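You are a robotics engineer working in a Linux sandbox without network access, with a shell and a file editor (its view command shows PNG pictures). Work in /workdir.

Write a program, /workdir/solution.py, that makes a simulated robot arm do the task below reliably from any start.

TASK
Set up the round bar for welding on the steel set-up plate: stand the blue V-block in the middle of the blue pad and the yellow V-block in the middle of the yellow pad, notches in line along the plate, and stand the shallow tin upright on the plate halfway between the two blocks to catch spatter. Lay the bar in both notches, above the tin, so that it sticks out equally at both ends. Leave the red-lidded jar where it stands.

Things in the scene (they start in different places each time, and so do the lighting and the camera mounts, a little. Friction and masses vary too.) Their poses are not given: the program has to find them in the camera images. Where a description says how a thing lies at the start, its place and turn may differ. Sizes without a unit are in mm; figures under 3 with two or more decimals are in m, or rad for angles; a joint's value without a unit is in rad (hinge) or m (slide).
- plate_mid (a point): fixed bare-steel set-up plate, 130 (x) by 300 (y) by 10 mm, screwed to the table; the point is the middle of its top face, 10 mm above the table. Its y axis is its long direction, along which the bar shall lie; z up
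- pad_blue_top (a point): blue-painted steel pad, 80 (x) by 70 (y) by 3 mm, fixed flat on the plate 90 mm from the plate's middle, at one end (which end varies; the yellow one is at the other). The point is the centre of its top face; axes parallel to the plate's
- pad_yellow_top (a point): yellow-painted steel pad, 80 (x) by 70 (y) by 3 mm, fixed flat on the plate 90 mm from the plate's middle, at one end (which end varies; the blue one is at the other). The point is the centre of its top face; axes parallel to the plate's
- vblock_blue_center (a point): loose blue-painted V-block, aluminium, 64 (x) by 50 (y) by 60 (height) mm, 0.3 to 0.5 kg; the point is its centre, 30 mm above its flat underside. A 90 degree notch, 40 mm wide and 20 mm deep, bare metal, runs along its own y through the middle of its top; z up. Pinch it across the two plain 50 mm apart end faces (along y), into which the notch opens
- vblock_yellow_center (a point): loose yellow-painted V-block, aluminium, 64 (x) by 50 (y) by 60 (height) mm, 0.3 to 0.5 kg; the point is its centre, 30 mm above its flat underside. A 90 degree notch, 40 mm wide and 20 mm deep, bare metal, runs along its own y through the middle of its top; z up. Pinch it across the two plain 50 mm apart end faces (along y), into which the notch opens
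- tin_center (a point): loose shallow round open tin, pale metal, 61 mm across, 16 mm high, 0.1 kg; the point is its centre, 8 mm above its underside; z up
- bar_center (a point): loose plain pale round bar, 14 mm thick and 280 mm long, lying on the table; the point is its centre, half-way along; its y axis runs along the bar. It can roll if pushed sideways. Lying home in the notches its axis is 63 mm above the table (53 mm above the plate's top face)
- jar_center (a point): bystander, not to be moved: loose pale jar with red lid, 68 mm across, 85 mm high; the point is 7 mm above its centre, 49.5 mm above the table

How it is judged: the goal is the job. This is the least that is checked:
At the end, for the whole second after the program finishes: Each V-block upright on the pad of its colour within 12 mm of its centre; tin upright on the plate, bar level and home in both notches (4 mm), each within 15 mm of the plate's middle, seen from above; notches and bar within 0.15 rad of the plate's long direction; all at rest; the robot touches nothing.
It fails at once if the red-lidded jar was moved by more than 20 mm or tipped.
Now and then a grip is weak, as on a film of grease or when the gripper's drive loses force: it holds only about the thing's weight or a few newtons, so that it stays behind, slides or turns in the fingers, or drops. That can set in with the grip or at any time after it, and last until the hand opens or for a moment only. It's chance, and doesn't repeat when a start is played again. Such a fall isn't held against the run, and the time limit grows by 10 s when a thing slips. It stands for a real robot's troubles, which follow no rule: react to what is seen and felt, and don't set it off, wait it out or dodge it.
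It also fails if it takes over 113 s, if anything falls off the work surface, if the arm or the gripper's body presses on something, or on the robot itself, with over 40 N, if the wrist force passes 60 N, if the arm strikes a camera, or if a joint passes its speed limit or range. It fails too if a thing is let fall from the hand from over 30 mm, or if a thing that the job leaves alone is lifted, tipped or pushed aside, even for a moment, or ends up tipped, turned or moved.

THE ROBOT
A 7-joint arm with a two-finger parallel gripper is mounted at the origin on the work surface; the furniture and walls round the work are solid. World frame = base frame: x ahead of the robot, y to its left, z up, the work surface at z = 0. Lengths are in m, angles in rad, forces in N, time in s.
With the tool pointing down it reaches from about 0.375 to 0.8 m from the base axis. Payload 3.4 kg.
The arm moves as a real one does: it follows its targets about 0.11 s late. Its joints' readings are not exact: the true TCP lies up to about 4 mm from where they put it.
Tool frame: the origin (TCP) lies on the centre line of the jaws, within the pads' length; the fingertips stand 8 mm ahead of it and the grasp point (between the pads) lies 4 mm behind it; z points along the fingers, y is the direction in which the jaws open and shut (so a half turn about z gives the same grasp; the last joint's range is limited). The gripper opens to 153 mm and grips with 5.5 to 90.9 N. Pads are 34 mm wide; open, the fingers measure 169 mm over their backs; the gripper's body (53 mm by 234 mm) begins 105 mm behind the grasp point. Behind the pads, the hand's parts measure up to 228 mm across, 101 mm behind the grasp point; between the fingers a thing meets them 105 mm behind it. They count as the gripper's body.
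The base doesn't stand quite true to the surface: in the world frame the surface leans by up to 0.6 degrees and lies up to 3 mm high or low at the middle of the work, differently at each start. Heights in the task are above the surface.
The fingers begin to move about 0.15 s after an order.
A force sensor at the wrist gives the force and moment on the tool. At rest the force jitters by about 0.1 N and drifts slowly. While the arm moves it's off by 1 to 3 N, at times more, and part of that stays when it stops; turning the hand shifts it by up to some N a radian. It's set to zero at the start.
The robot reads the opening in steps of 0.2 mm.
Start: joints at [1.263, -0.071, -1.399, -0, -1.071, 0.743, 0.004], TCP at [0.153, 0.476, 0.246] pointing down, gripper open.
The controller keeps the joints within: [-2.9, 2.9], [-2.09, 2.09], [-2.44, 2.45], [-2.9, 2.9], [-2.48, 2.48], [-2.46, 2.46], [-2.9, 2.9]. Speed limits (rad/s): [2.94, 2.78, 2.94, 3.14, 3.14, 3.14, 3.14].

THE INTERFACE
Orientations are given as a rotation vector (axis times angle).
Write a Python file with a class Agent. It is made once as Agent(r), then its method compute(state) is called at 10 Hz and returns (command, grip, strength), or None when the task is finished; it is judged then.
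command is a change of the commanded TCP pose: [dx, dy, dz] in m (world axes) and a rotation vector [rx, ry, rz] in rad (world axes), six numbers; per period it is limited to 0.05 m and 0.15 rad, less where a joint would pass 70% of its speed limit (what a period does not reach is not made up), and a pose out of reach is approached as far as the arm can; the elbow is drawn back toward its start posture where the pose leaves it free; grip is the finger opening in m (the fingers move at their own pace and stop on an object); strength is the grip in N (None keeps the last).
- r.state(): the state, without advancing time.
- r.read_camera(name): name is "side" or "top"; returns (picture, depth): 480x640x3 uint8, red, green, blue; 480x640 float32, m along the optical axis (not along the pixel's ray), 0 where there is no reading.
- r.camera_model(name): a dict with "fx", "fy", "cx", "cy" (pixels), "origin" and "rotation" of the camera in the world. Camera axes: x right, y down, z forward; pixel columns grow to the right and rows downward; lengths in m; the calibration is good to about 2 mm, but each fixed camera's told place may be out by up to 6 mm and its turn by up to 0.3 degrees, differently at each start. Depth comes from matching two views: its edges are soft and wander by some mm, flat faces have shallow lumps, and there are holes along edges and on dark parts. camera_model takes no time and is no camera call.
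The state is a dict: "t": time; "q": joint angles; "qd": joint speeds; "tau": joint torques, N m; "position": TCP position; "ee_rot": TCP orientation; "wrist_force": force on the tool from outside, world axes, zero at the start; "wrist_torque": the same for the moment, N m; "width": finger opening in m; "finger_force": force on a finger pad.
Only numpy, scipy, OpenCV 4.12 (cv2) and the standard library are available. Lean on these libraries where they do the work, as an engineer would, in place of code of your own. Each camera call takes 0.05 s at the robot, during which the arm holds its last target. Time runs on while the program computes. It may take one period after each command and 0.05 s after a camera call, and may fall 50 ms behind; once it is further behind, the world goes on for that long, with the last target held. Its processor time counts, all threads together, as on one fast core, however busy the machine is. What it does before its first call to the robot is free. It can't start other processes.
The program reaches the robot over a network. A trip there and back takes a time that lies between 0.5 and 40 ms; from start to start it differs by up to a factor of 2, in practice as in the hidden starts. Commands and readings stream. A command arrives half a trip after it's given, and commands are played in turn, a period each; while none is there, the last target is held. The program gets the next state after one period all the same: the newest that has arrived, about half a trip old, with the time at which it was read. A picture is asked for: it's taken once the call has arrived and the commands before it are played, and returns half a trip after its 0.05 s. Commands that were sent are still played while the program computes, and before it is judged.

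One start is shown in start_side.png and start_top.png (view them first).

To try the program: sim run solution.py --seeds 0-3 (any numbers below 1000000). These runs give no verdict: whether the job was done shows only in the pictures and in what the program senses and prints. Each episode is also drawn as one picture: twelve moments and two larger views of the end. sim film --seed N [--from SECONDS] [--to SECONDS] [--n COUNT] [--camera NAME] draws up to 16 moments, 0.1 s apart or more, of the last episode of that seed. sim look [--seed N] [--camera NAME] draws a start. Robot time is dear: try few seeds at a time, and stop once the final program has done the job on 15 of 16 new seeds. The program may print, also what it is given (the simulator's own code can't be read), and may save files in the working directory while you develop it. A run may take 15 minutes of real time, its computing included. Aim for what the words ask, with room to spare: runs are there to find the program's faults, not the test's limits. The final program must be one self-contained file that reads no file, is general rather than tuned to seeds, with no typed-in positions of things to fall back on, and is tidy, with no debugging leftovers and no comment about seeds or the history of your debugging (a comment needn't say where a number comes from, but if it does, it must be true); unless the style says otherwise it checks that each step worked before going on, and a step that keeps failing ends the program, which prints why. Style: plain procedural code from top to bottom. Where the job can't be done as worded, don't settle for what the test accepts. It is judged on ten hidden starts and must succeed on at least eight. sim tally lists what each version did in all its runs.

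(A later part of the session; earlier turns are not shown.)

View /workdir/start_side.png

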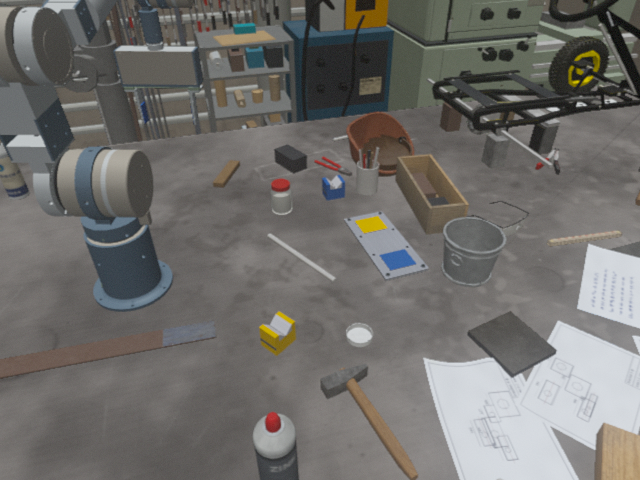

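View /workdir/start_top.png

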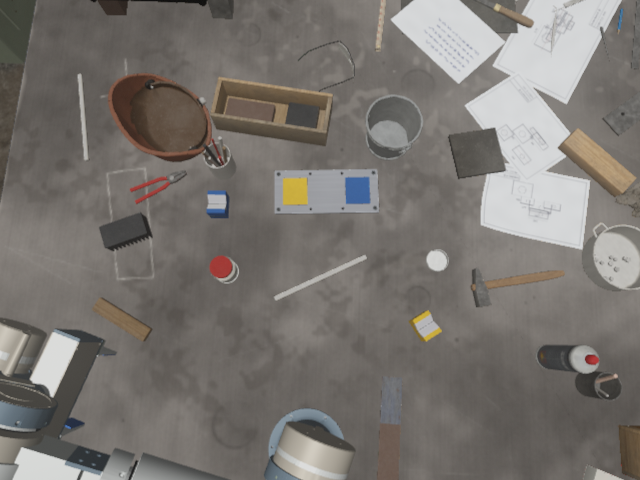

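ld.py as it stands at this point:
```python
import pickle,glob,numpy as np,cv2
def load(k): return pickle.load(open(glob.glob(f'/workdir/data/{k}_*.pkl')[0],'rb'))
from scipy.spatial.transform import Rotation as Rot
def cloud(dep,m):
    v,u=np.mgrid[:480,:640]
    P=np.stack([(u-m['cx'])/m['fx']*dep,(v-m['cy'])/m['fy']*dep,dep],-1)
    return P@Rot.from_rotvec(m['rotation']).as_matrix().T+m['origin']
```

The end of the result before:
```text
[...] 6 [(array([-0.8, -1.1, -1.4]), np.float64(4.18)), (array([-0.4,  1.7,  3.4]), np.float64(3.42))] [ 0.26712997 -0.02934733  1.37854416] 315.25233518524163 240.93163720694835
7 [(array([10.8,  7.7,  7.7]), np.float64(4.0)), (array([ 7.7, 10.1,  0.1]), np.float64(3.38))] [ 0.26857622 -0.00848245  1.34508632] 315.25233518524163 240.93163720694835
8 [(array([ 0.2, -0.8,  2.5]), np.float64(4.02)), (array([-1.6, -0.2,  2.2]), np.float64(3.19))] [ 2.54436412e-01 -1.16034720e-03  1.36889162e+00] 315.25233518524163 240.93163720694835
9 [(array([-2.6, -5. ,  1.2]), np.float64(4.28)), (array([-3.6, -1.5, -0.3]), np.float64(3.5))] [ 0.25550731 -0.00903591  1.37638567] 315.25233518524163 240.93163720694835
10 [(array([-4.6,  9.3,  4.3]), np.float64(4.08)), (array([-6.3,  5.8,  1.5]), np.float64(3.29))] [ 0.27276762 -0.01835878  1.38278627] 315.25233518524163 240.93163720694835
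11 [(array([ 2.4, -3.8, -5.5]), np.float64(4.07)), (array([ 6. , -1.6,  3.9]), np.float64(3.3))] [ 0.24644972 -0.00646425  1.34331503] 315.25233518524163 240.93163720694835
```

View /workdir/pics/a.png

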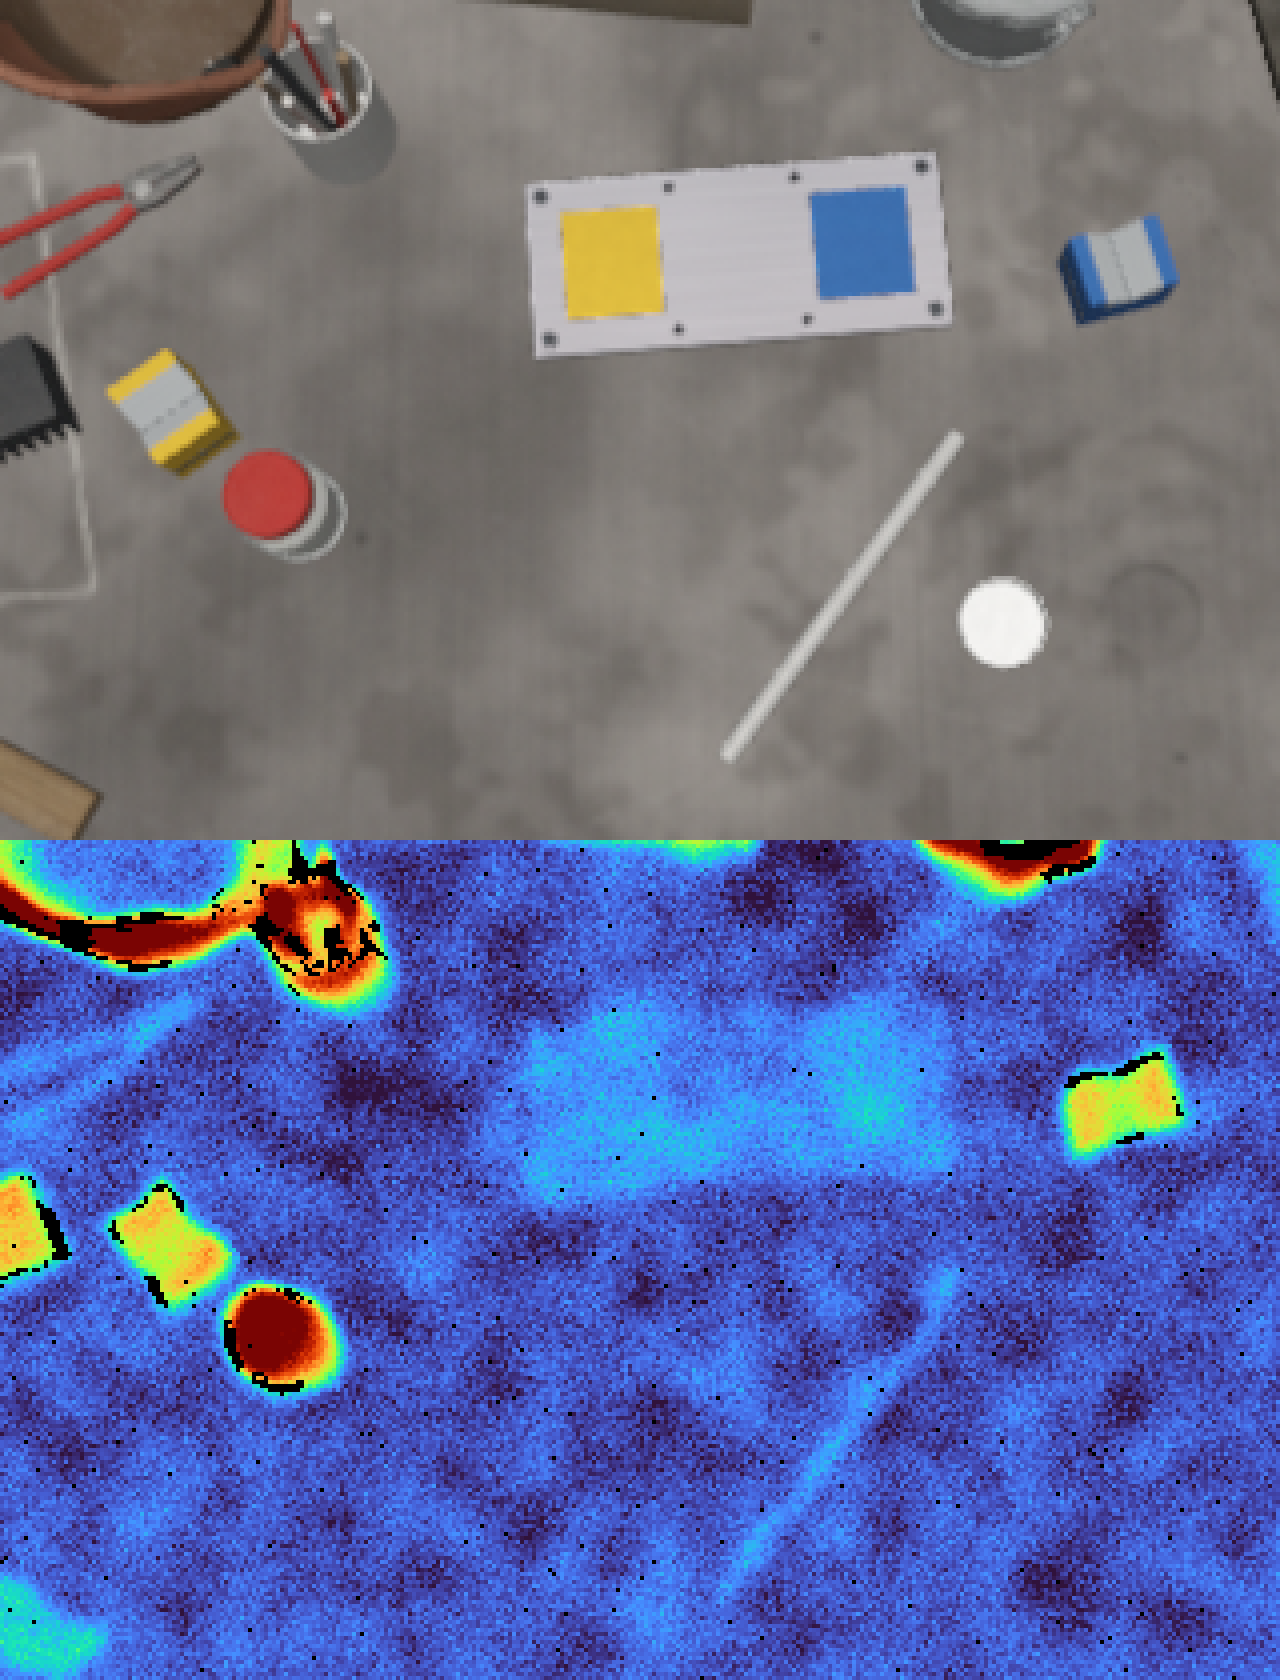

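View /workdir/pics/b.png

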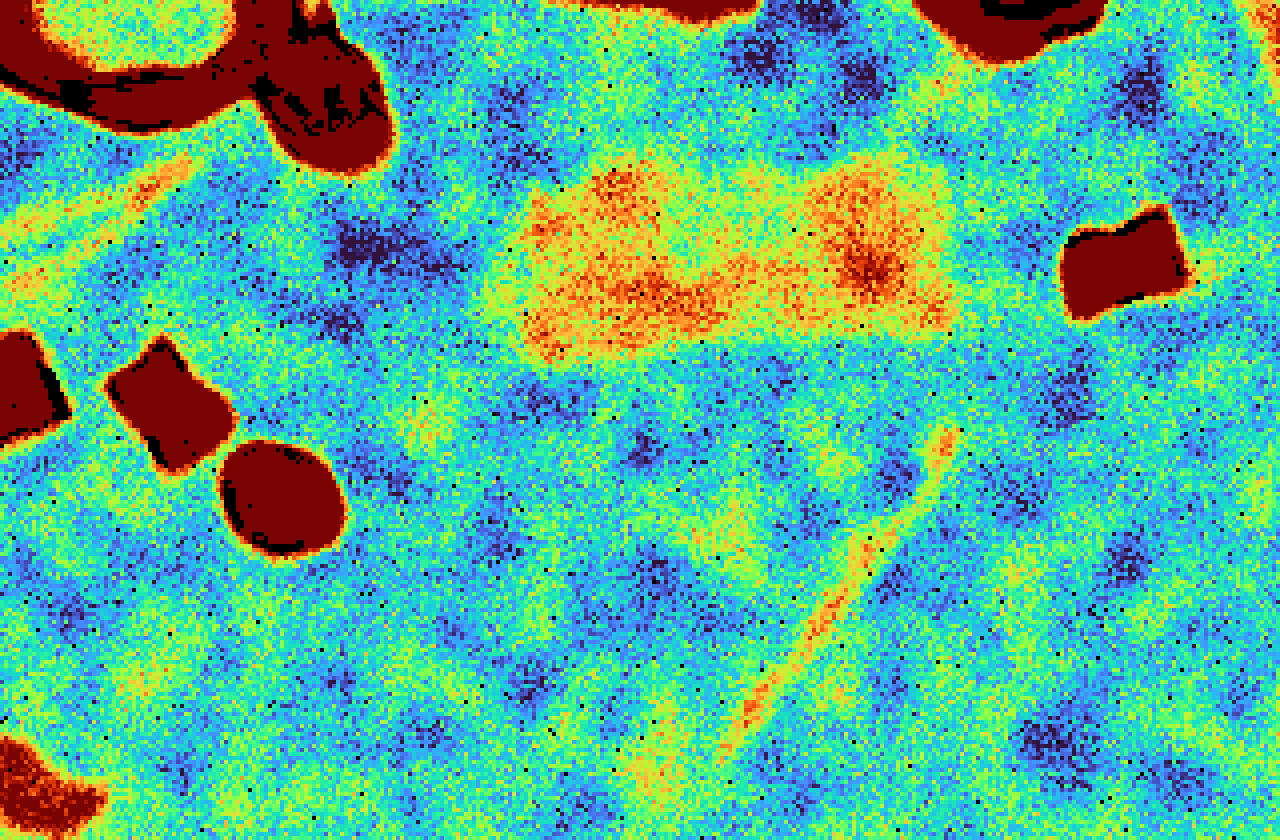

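```bash
cd /workdir; python3 -c "
from ld import *
f=lambda a,s:cv2.resize(a[:,:,::-1],None,fx=s,fy=s,interpolation=cv2.INTER_CUBIC)
r1=np.hstack([f(load(k)['top'][0][0][380:480,260:380],4) for k in (0,1,8,11)])
r2=np.hstack([f(load(k)['top'][0][0][y-25:y+25,x-30:x+30],8) for k,x,y in ((0,178,228),(1,453,228),(8,171,249),(11,453,297))])
r3=np.hstack([f(load(0)['side'][0][0][20:140,80:220],4),f(load(0)['top'][0][0][330:450,0:140],4),f(load(1)['side'][0][0][120:240,290:490],4)])
cv2.imwrite('pics/a.png',np.vstack([r1,r2,r3]))
d=load(4);P=cloud(np.median([x[1] for x in d['top']],0),d['top_m']); S=cloud(np.median([x[1] for x in d['side']],0),d['side_m'])
ims=[]
for Q in (P,S):
  Q=Q.reshape(-1,3); H=np.full((250,450),-.01); i=((1.0-Q[:,0])/.004).astype(int); j=((.9-Q[:,1])/.004).astype(int); ok=(i>=0)&(i<250)&(j>=0)&(j<450)&(Q[:,2]<.5)
  np.maximum.at(H,(i[ok],j[ok]),Q[ok,2]); ims.append(cv2.resize(cv2.applyColorMap(np.uint8(np.clip(H/.2,0,1)*255),cv2.COLORMAP_TURBO),None,fx=3,fy=3,interpolation=0))
  for nm,(x,y,r) in dict(cup=(.70,.30,.07),bucket=(.78,-.2,.1),box=(.85,.12,.1),helmet=(.8,.45,.12)).items():
    m=np.hypot(Q[:,0]-x,Q[:,1]-y)<r; print(nm,np.sort(Q[m,2])[[-1,-5,-30]])
cv2.imwrite('pics/b.png',np.vstack(ims))
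"
```

View /workdir/pics/a.png

View /workdir/pics/b.png

```text
cup [0.10784079 0.10267014 0.09328072]
bucket [0.1078272  0.10384014 0.09994885]
box [0.09032014 0.0866717  0.08326548]
helmet [0.14178423 0.13845452 0.1351925 ]
cup [0.12368747 0.12026147 0.11155642]
bucket [0.11610878 0.11518476 0.11325639]
box [0.0867923  0.0862095  0.08379618]
helmet [0.14225384 0.13866927 0.13356255]
```

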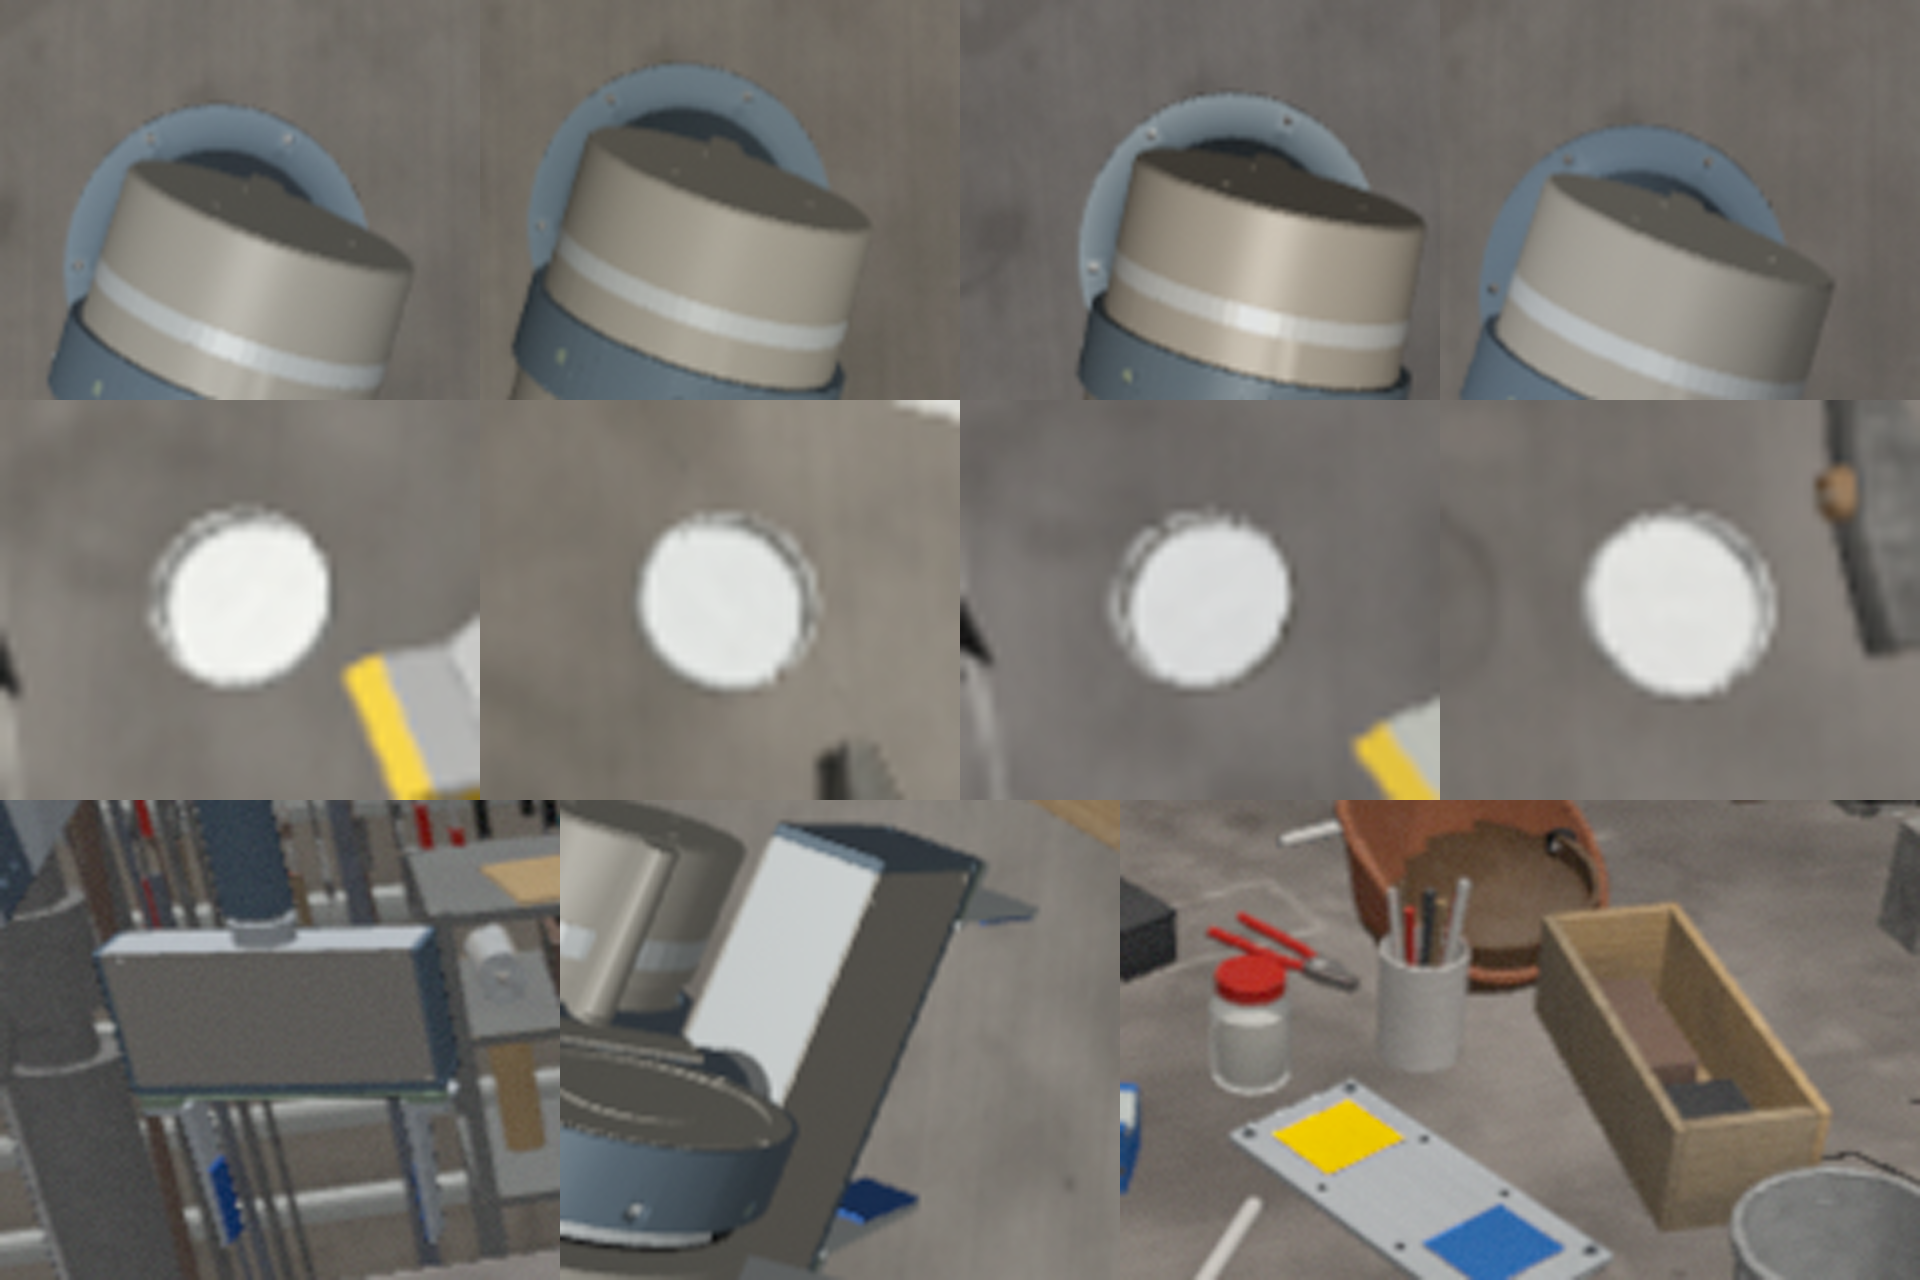

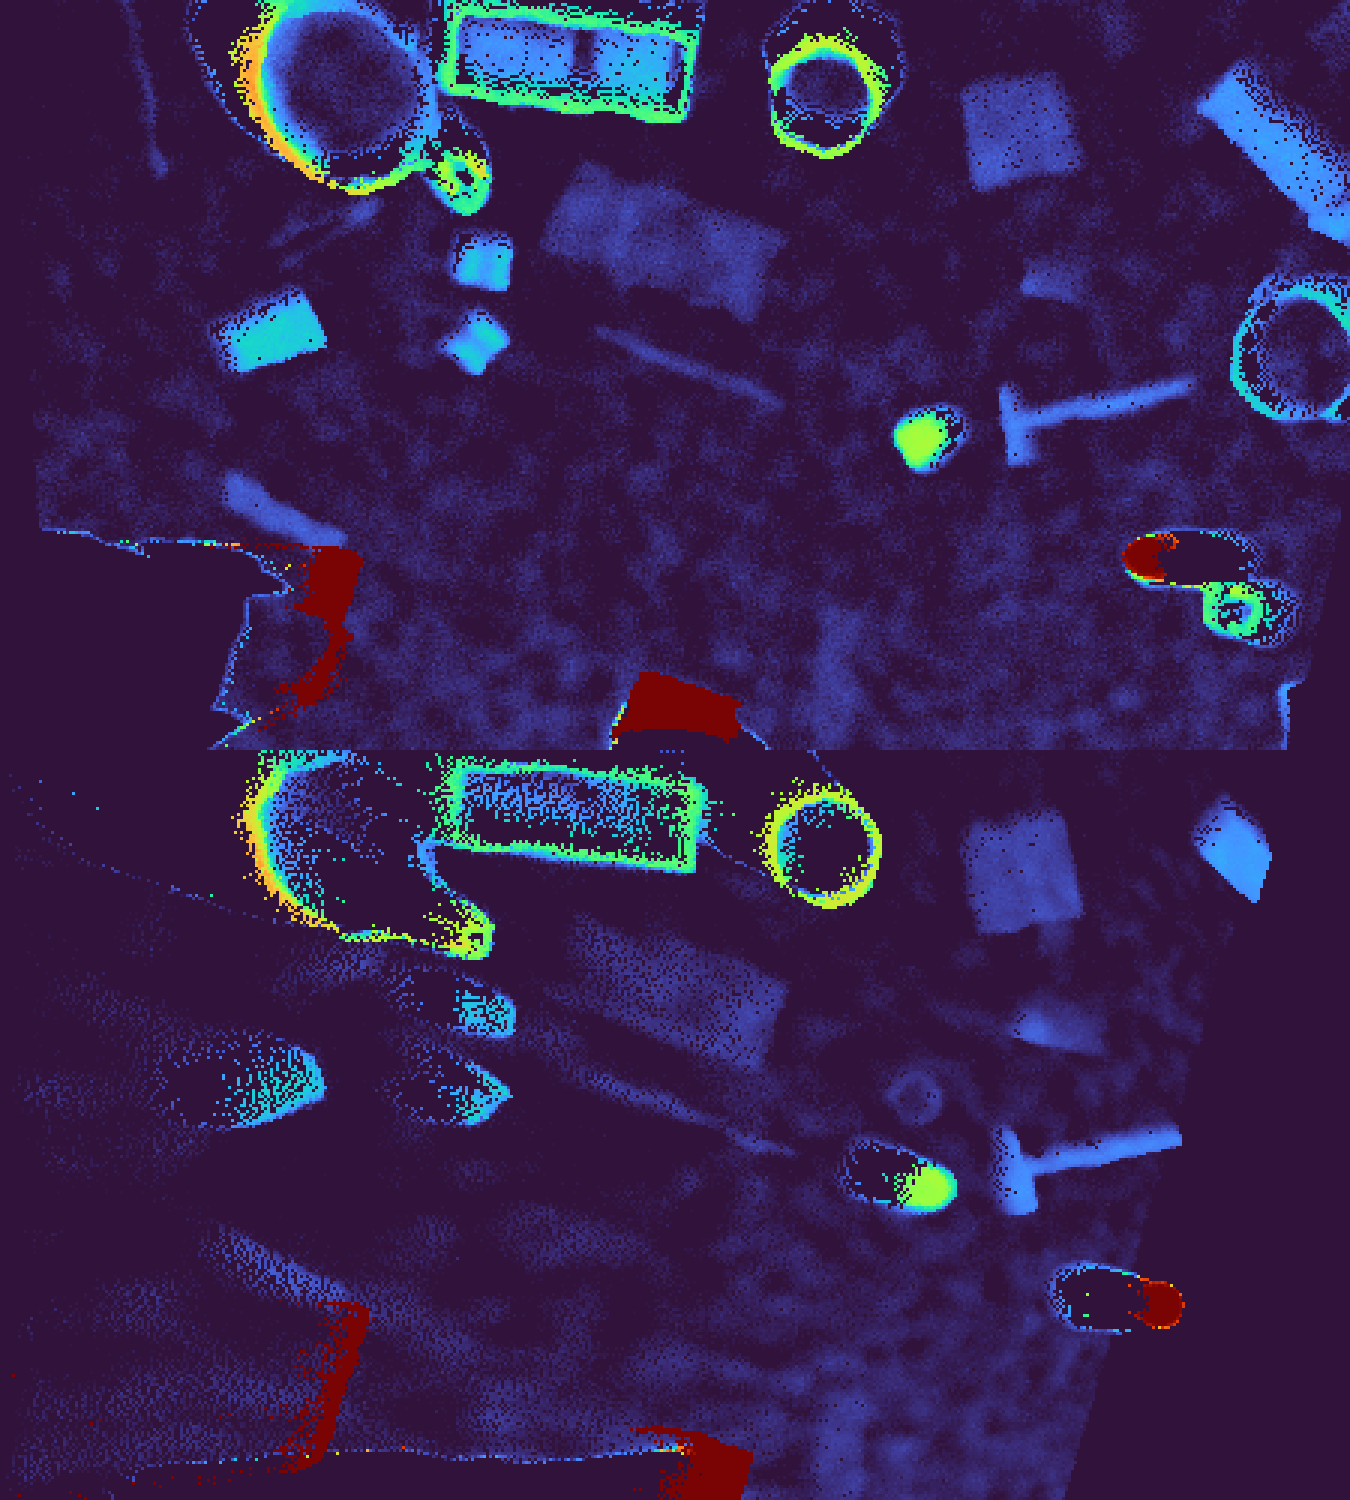

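```bash
cd /workdir; cat > per.py <<'E'
from types import SimpleNamespace as Record
import cv2
import numpy as np
from scipy import ndimage, optimize
from scipy.spatial.transform import Rotation

cv2.setNumThreads(1)
PLATE_TOP, PAD_TOP, PAD_SPACING = 0.010, 0.013, 0.180
CELL = 0.0025
GRID_X, GRID_Y = np.meshgrid(np.arange(0.15, 0.90, CELL), np.arange(-0.65, 0.65, CELL), indexing="ij")
IN_REACH = (abs(np.hypot(GRID_X, GRID_Y) - 0.575) < 0.235)

def heading(a): return np.array([np.cos(a), np.sin(a)])

def project(cam, points):
    p = (points - cam.origin) @ cam.axes
    return p[..., :2] / p[..., 2:] * cam.focal + cam.centre

def rays(cam, pixels):
    p = (pixels - cam.centre) / cam.focal
    return np.concatenate([p, np.ones_like(p[..., :1])], -1) @ cam.axes.T

def at_height(cam, pixels, z):
    d = rays(cam, pixels)
    return cam.origin[:2] + d[..., :2] * (z - cam.origin[2]) / d[..., 2:]

def sample(cam, image, x, y, z):
    uv = project(cam, np.stack(np.broadcast_arrays(x, y, z), -1)).astype(np.float32)
    return cv2.remap(image, uv, None, cv2.INTER_LINEAR, borderMode=cv2.BORDER_REPLICATE)

PIXELS = np.stack(np.meshgrid(np.arange(640.0), np.arange(480.0)), -1)
def point_cloud(cam, depth):
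    points = cam.origin + rays(cam, PIXELS) * depth[..., None]
    points[depth == 0] = np.nan
    return points

def level_camera(model, depth):
    cam = Record(origin=np.array(model["origin"], float), axes=Rotation.from_rotvec(model["rotation"]).as_matrix(),
                 focal=np.array([model["fx"], model["fy"]]), centre=np.array([model["cx"], model["cy"]]))
    p = point_cloud(cam, depth)[::2, ::2].reshape(-1, 3)
    p = p[(abs(p[:, 0] - 0.5) < 0.4) & (abs(p[:, 1]) < 0.6) & (abs(p[:, 2]) < 0.03)]
    terms = np.c_[p[:, :2], np.ones(len(p))]
    keep = np.ones(len(p), bool)
    for _ in range(6):
        plane = np.linalg.lstsq(terms[keep], p[keep, 2], rcond=None)[0]
        rest = p[:, 2] - terms @ plane
        keep = abs(rest) < 0.007
    level = Rotation.from_rotvec([-plane[1], plane[0], 0]).as_matrix()
    cam.origin = level @ (cam.origin - [0, 0, plane[2]])
    cam.axes = level @ cam.axes
    return cam, plane

def paint(rgb, colour):
    r, g, b = np.moveaxis(rgb, -1, 0)
    return b - r if colour == "blue" else g - b

def paint_mask(rgb, colour):
    hsv = cv2.cvtColor(np.uint8(rgb), cv2.COLOR_RGB2HSV)
    lo, hi = {"blue": ((100, 110, 50), (120, 255, 255)), "yellow": ((20, 130, 70), (34, 255, 255)), "red":((0,130,80),(5,255,255))}[colour]
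    return cv2.inRange(hsv, lo, hi) > 0

def find_pads(cam, rgb, cloud):
    out={}
    for c in ("blue","yellow"):
        m = paint_mask(rgb,c)&(abs(cloud[...,2]-PAD_TOP)<0.02)&(abs(np.hypot(cloud[...,0],cloud[...,1])-.575)<.235)
        lab,n=ndimage.label(ndimage.binary_closing(m))
        k=np.argmax(np.bincount(lab.ravel())[1:])+1
        reg=ndimage.binary_dilation(lab==k,iterations=3)
        v=paint(rgb,c)[reg]; lo,hi=np.percentile(v,[10,80]); w=np.clip((v-lo)/(hi-lo)*1.4-.2,0,1)
        out[c]=np.average(at_height(cam,PIXELS[reg],PAD_TOP),axis=0,weights=w)
    return out

def find_base(cam,rgb):
    ang=np.radians(np.arange(-60,95,3.))[:,None]; rad=np.arange(0.08,0.135,.0005)[None]
    v=sample(cam,paint(rgb,"blue"),rad*np.cos(ang),rad*np.sin(ang),0.005)
    g=ndimage.gaussian_filter1d(v,4,axis=1,order=1)
    r=rad[0][np.argmin(g,1)]; pts=r[:,None]*heading(ang[:,0]).T
    f=optimize.least_squares(lambda c:np.hypot(*(pts-c[:2]).T)-c[2],[0,0,np.median(r)],loss='cauchy',f_scale=.0007)
    return f.x,np.mean(abs(f.fun)<.0015)
E
python3 -c "
from ld import *
from per import *
np.set_printoptions(precision=1,suppress=True)
for k in range(12):
  d=load(k); o={}
  for n in ('top','side'):
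    rgb=d[n][0][0].astype(np.float32); dep=d[n][0][1]
    cam,pl=level_camera(d[n+'_m'],dep); cl=point_cloud(cam,dep)
    p=find_pads(cam,rgb,cl); o[n]=(p['blue']+p['yellow'])/2; o[n+'d']=np.linalg.norm(p['blue']-p['yellow'])
    if n=='top': b=find_base(cam,rgb)
  print(k,o['top']*1e3,(o['top']-o['side'])*1e3,np.array([o['topd'],o['sided']])*1e3,'base',b[0]*1e3,round(b[1],2))
"
```

```text
0 [596.3 -44.7] [7.8 2.1] [180.1 178.9] base [ 3.9  2.1 99.3] 1.0
1 [674.5  85.7] [-4.8 12.7] [180.7 179.8] base [-4.6  7.5 99.7] 1.0
2 [617.7 -14.7] [ -1.8 -13.4] [180.  181.2] base [ 4.5  2.1 99.7] 1.0
3 [666.   -9.7] [-1.2 -0.6] [180.6 179.7] base [ -2.3  -5.3 100.6] 1.0
4 [676.1  14.5] [-2.7  6.9] [179.4 179.9] base [-2.9  5.8 99.4] 1.0
5 [616.   81.6] [ 1.4 -1.8] [179.2 180.4] base [ 1.   1.9 99.5] 1.0
6 [703.2 -84.7] [-5.6 -4.1] [180.5 180.6] base [-1.2 -2.6 99.9] 1.0
7 [627.8  31.6] [ 0.3 -4.6] [178.8 180.1] base [ 0.4 -2.3 99.3] 1.0
8 [657.8  88.7] [-0.2  6.7] [179.7 179.5] base [-0.5 -3.5 99.7] 1.0
9 [671.2  16.6] [13.3  1.2] [179.9 179.8] base [ 5.6  2.4 99.8] 1.0
10 [644.4  56.9] [140.2 179.7] [179.4 304.5] base [ 1.8  3.2 98.9] 1.0
11 [590.9  96.7] [-6.3  2.2] [179.9 179.4] base [-8.6 -1.2 99.8] 1.0
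```

```bash
cd /workdir; cat > exp1.py <<'E'
import numpy as np
from scipy.spatial.transform import Rotation as Rot
np.set_printoptions(precision=4,suppress=True,linewidth=200)
def R(yaw,tilt):
    return Rot.from_euler('z',yaw-np.pi/2)*Rot.from_euler('y',np.pi+tilt)
class Agent:
    def __init__(s,r): s.r=r; s.g=s.run(); s.grip=.08
    def compute(s,st):
        s.st=st
        return next(s.g,None)
    def step(s,p):
        c=np.r_[p[:3]-s.p[:3],(R(*p[3:])*R(*s.p[3:]).inv()).as_rotvec()]; s.p=np.array(p); return c,s.grip,30
    def log(s,tag):
        st=s.st; print(tag,round(st['t'],2),((st['position']-s.p[:3])*1e3).round(1),((Rot.from_rotvec(st['ee_rot'])*R(*s.p[3:]).inv()).magnitude()).round(4),st['wrist_force'].round(1),round(st['width'],4),round(st['finger_force'],1),abs(st['qd']).max().round(2),st['q'].round(2) if tag=='end' else '')
    def go(s,p,T,n=5):
        a=s.p.copy(); p=np.array(p); N=int(T*10)
        for i in range(1,N+1):
            yield s.step(a+(p-a)*(1-np.cos(np.pi*i/N))/2)
            if i%4==0: s.log('  m')
        for i in range(n):
            yield s.step(p); s.log('  s' if i<n-1 else 'end')
    def run(s):
        st=s.st; y=Rot.from_rotvec(st['ee_rot']).as_matrix()[:,1]
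        s.p=np.r_[st['position'],np.arctan2(y[1],y[0]),0]; s.log('start')
        yield from s.go([.38,.2,.2,2.0,0],1.3)
        yield from s.go([.38,.2,.03,2.0,0],1.2,3)
        f0=s.st['wrist_force']
        while s.st['wrist_force'][2]-f0[2]<5:
            yield s.step(s.p-[0,0,.0015,0,0]); s.log('d %.1f'%(s.p[2]*1e3))
        for i in range(4): yield s.step(s.p); s.log('h')
        yield from s.go(s.p+[0,0,.006,0,0],.3,3)
        s.grip=0.0
        for i in range(10): yield s.step(s.p); s.log('c')
        yield from s.go([.38,.2,.2,2.0,0],1.2,1)
        yield from s.go([.68,.27,.2,0.3,0.5],1.8,4)
        yield from s.go([.68,.27,.2,0.3,-0.5],1.5,4)
E
sim run exp1.py --seeds 2; python3 -c "
from ld import *
for k in range(12):
  g=load(k)['top'][0][0].astype(float).mean(2)[140:320,150:480]; print(k,np.median(g),np.percentile(g,[93,95,96,99.7]))"
```

```text
seed 2: stopped at 0.00 s: the program stopped with an error, or used up its computing time (0.0 s)
  peaks (forces smoothed over 0.04 s; joint_speed as a share of its limit): {'wrist_N': 0.0, 'joint_speed': 0.0}
  printed:
    Traceback (most recent call last):
      File "/workdir/exp1.py", line 10, in compute
        return next(s.g,None)
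      File "/workdir/exp1.py", line 24, in run
        s.p=np.r_[st['position'],np.arctan2(y[1],y[0]),0]; s.log('start')
                                                           ~~~~~^^^^^^^^^
      File "/workdir/exp1.py", line 14, in log
        st=s.st; print(tag,round(st['t'],2),((st['position']-s.p[:3])*1e3).round(1),((Rot.from_rotvec(st['ee_rot'])*R(*s.p[3:]).inv()).magnitude()).round(4),st['wrist_force'].round(1),round(st['width'],4),round(st['finger_force'],1),abs(st['qd']).max().round(2),st['q'].round(2) if tag=='end' else '')
                                                                                    ^^^^^^^^^^^^^^^^^^^^^^^^^^^^^^^^^^^^^^^^^^^^^^^^^^^^^^^^^^^^^^^^^^^^^
    AttributeError: 'float' object has no attribute 'round'
1 run
0 119.33333333333333 [178.66666667 191.66666667 193.         238.        ]
1 116.0 [168.66666667 174.         175.33333333 224.66666667]
2 115.0 [168.         180.33333333 181.33333333 220.66666667]
3 119.66666666666667 [171.         188.         190.33333333 240.66666667]
4 109.0 [163.         164.66666667 166.         217.33333333]
5 109.0 [163.         165.33333333 166.66666667 217.33333333]
6 110.0 [165. 172. 173. 210.]
7 109.0 [162.33333333 165.         166.33333333 217.33333333]
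8 113.0 [181.66666667 183.66666667 184.33333333 218.        ]
9 108.33333333333333 [157.66666667 170.         171.         211.33333333]
10 117.33333333333333 [174.66666667 176.66666667 178.         222.        ]
11 114.33333333333333 [169.66666667 189.         190.         223.        ]
```

```bash
cd /workdir; sed -i 's/\.magnitude()).round(4)/.magnitude()*1e3)\/\/1/' exp1.py; sim run exp1.py --seeds 2
```

```text
seed 2: ran (12.71 s)
  peaks (forces smoothed over 0.04 s; joint_speed as a share of its limit): {'wrist_N': 26.52, 'joint_speed': 0.37}
  printed:
    start 0.0 [0. 0. 0.] 1.0 [0. 0. 0.] 0.1528 0.0 0.0 
      m 0.39 [-23.5  29.2   5.1] 86.0 [-1.1  0.8 -1. ] 0.1106 0.0 0.49 
      m 0.79 [-32.4  39.6   7. ] 119.0 [-0.2 -1.   1.4] 0.08 0.0 0.98 
      m 1.19 [-14.   14.8   3.3] 45.0 [-0.3 -2.2  0.5] 0.08 0.0 0.51 
      s 1.39 [-1.7 -0.6  0. ] 2.0 [ 0.7 -1.4 -0.8] 0.08 0.0 0.07 
      s 1.49 [-0.5 -0.4  0.4] 1.0 [ 0.2 -0.3 -0.4] 0.08 0.0 0.02 
      s 1.59 [-0.4  0.7  0.9] 1.0 [-0.2  0.1  0.1] 0.08 0.0 0.02 
      s 1.69 [-0.4  1.1  1. ] 1.0 [-0.3 -0.3  0. ] 0.08 0.0 0.0 
    end 1.79 [-0.4  1.1  0.8] 1.0 [-0.4 -0.3 -0.2] 0.08 0.0 0.0 [ 0.49 -0.28 -1.66  0.   -1.15  0.61  0.06]
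      m 2.19 [ 1.1  1.1 21.3] 2.0 [-0.2  0.7  0.8] 0.08 0.0 0.3 
      m 2.59 [-1.1 -0.2 24.4] 3.0 [0.  0.2 0.2] 0.08 0.0 0.33 
      m 2.99 [-0.8 -0.1  5.1] 2.0 [ 0.3 -0.6 -0.6] 0.08 0.0 0.08 
      s 3.09 [-0.4  0.1  1.3] 1.0 [ 0.  -0.1 -0.6] 0.08 0.0 0.03 
      s 3.19 [0.4 0.5 1.1] 0.0 [-0.1 -0.3  0. ] 0.08 0.0 0.01 
    end 3.29 [0.6 0.6 1.1] 0.0 [-0.  -0.4  0.1] 0.08 0.0 0.0 [ 0.49 -0.18 -1.93  0.   -1.02  0.37  0.06]
    d 28.5 3.39 [0.9 0.7 2.7] 1.0 [-0.  -0.5  0.3] 0.08 0.0 0.01 
    d 27.0 3.49 [1.3 1.  3.7] 2.0 [-0.1 -0.4  0.3] 0.08 0.0 0.02 
    d 25.5 3.59 [0.9 0.8 3.4] 2.0 [ 0.1 -0.5  0.4] 0.08 0.0 0.03 
    d 24.0 3.69 [0.4 0.5 2.8] 0.0 [-0.2 -0.5  0.2] 0.08 0.0 0.02 
    d 22.5 3.79 [0.1 0.4 2.5] 0.0 [-0.3 -0.2  0.2] 0.08 0.0 0.02 
    d 21.0 3.89 [0.2 0.4 2.5] 0.0 [-0.1 -0.   0.3] 0.08 0.0 0.02 
    d 19.5 3.99 [0.3 0.4 2.7] 0.0 [-2.8 -0.4 21.5] 0.08 10.9 0.01 
    h 4.09 [0.7 0.5 2.6] 0.0 [-3.4 -1.6 27. ] 0.08 13.4 0.01 
    h 4.19 [1.  0.6 2.6] 1.0 [-3.9 -1.7 26.3] 0.08 13.0 0.0 
    h 4.29 [1.1 0.6 2.6] 1.0 [-3.8 -1.9 25.8] 0.08 12.9 0.0 
    h 4.39 [1.2 0.6 2.6] 1.0 [-3.8 -2.1 25.5] 0.08 12.6 0.0 
      s 4.79 [ 0.1  0.1 -0.9] 0.0 [ 0.1 -0.  -0. ] 0.08 0.0 0.02 
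      s 4.89 [0.6 0.3 0.3] 0.0 [ 0.1 -0.5  0.2] 0.08 0.0 0.01 
    end 4.99 [0.4 0.4 0.5] 0.0 [-0.2 -0.3 -0.2] 0.08 0.0 0.01 [ 0.49 -0.18 -1.94 -0.   -1.01  0.37  0.06]
    c 5.09 [0.3 0.3 0.5] 0.0 [-0.  -0.2 -0.1] 0.08 0.0 0.0 
    c 5.19 [0.2 0.3 0.5] 0.0 [ 0.1 -0.2 -0.1] 0.0774 0.0 0.0 
    c 5.29 [0.2 0.4 0.6] 0.0 [-0.1 -0.2  0. ] 0.0594 0.0 0.0 
    c 5.39 [0.2 0.4 0.7] 0.0 [-0.1 -0.3 -0.1] 0.0378 0.0 0.0 
    c 5.49 [0.2 0.4 0.7] 0.0 [-0.1 -0.1  0. ] 0.0156 0.0 0.0 
    c 5.59 [0.2 0.4 0.7] 0.0 [-0.2 -0.1 -0. ] 0.002 0.0 0.0 
    c 5.69 [0.1 0.3 0.7] 0.0 [-0.1 -0.1  0.1] 0.0004 0.0 0.0 
    c 5.79 [0.1 0.3 0.7] 0.0 [-0.2 -0.2 -0. ] 0.0004 0.0 0.0 
    c 5.89 [0.1 0.3 0.7] 0.0 [-0.2 -0.2  0.3] 0.0004 0.0 0.0 
    c 5.99 [0.1 0.3 0.8] 0.0 [-0.2 -0.2  0.2] 0.0004 0.0 0.0 
      m 6.39 [ -0.8  -0.1 -20.6] 2.0 [-0.5  0.1 -2. ] 0.0004 0.0 0.21 
      m 6.79 [  1.5   1.1 -23.3] 3.0 [ 0.9  0.6 -0. ] 0.0004 0.0 0.38 
      m 7.19 [ 1.8  1.3 -2.5] 5.0 [ 0.2 -0.2  1. ] 0.0004 0.0 0.12 
    end 7.29 [1.1 0.9 0.9] 3.0 [-0.3 -0.5  0.9] 0.0004 0.0 0.03 [ 0.49 -0.28 -1.66  0.   -1.15  0.61  0.06]
      m 7.69 [-18.6  -4.    0.2] 97.0 [-1.  -0.5 -0.4] 0.0004 0.0 0.6 
      m 8.09 [-31.6  -5.8   0.1] 177.0 [-0.9  0.4  2.3] 0.0004 0.0 1.07 
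      m 8.49 [-28.4  -5.7  -1.1] 181.0 [ 1.3 -1.8 -0.7] 0.0004 0.0 1.13 
      m 8.89 [-14.9  -4.2  -2. ] 96.0 [-0.2 -0.3  0.3] 0.0004 0.0 0.59 
      s 9.19 [-1.3 -0.7 -0.9] 14.0 [ 0.2 -0.1 -0.5] 0.0004 0.0 0.08 
      s 9.29 [-0.6 -0.1 -0.7] 9.0 [-0.3 -0.2 -0.3] 0.0004 0.0 0.02 
      s 9.39 [-0.2  0.2 -0.2] 7.0 [-0.3 -0.2  0.2] 0.0004 0.0 0.01 
    end 9.49 [0.1 0.3 0.2] 7.0 [-0.5 -0.2  0. ] 0.0004 0.0 0.01 [ 0.08  0.67 -0.79  0.5  -0.7   1.07  1.42]
      m 9.89 [ 0.4 -1.3 -0.5] 76.0 [-0.2 -0.6 -0.5] 0.0004 0.0 0.56 
      m 10.29 [ 0.2 -0.2  1.6] 124.0 [ 0.  -1.  -0.2] 0.0004 0.0 1.04 
      m 10.69 [-0.2  2.4  2.2] 90.0 [0.2 1.2 0.1] 0.0004 0.0 0.76 
      s 11.09 [-0.5  2.8  0.5] 10.0 [-0.8  0.5 -0. ] 0.0004 0.0 0.07 
      s 11.19 [-0.1  1.5  0.9] 8.0 [-0.5 -0.1  0.4] 0.0004 0.0 0.02 
      s 11.29 [0.4 0.5 1.3] 6.0 [-0.5  0.1  0.3] 0.0004 0.0 0.01 
    end 11.39 [0.6 0.  1.3] 6.0 [-0.6 -0.3  0.1] 0.0004 0.0 0.01 [ 0.66  0.78 -0.67 -0.49 -0.66  1.19  1.83]
seed 2 drawn, picture: /workdir/pics/film_14_2.png
1 run
```

View /workdir/pics/film_14_2.png

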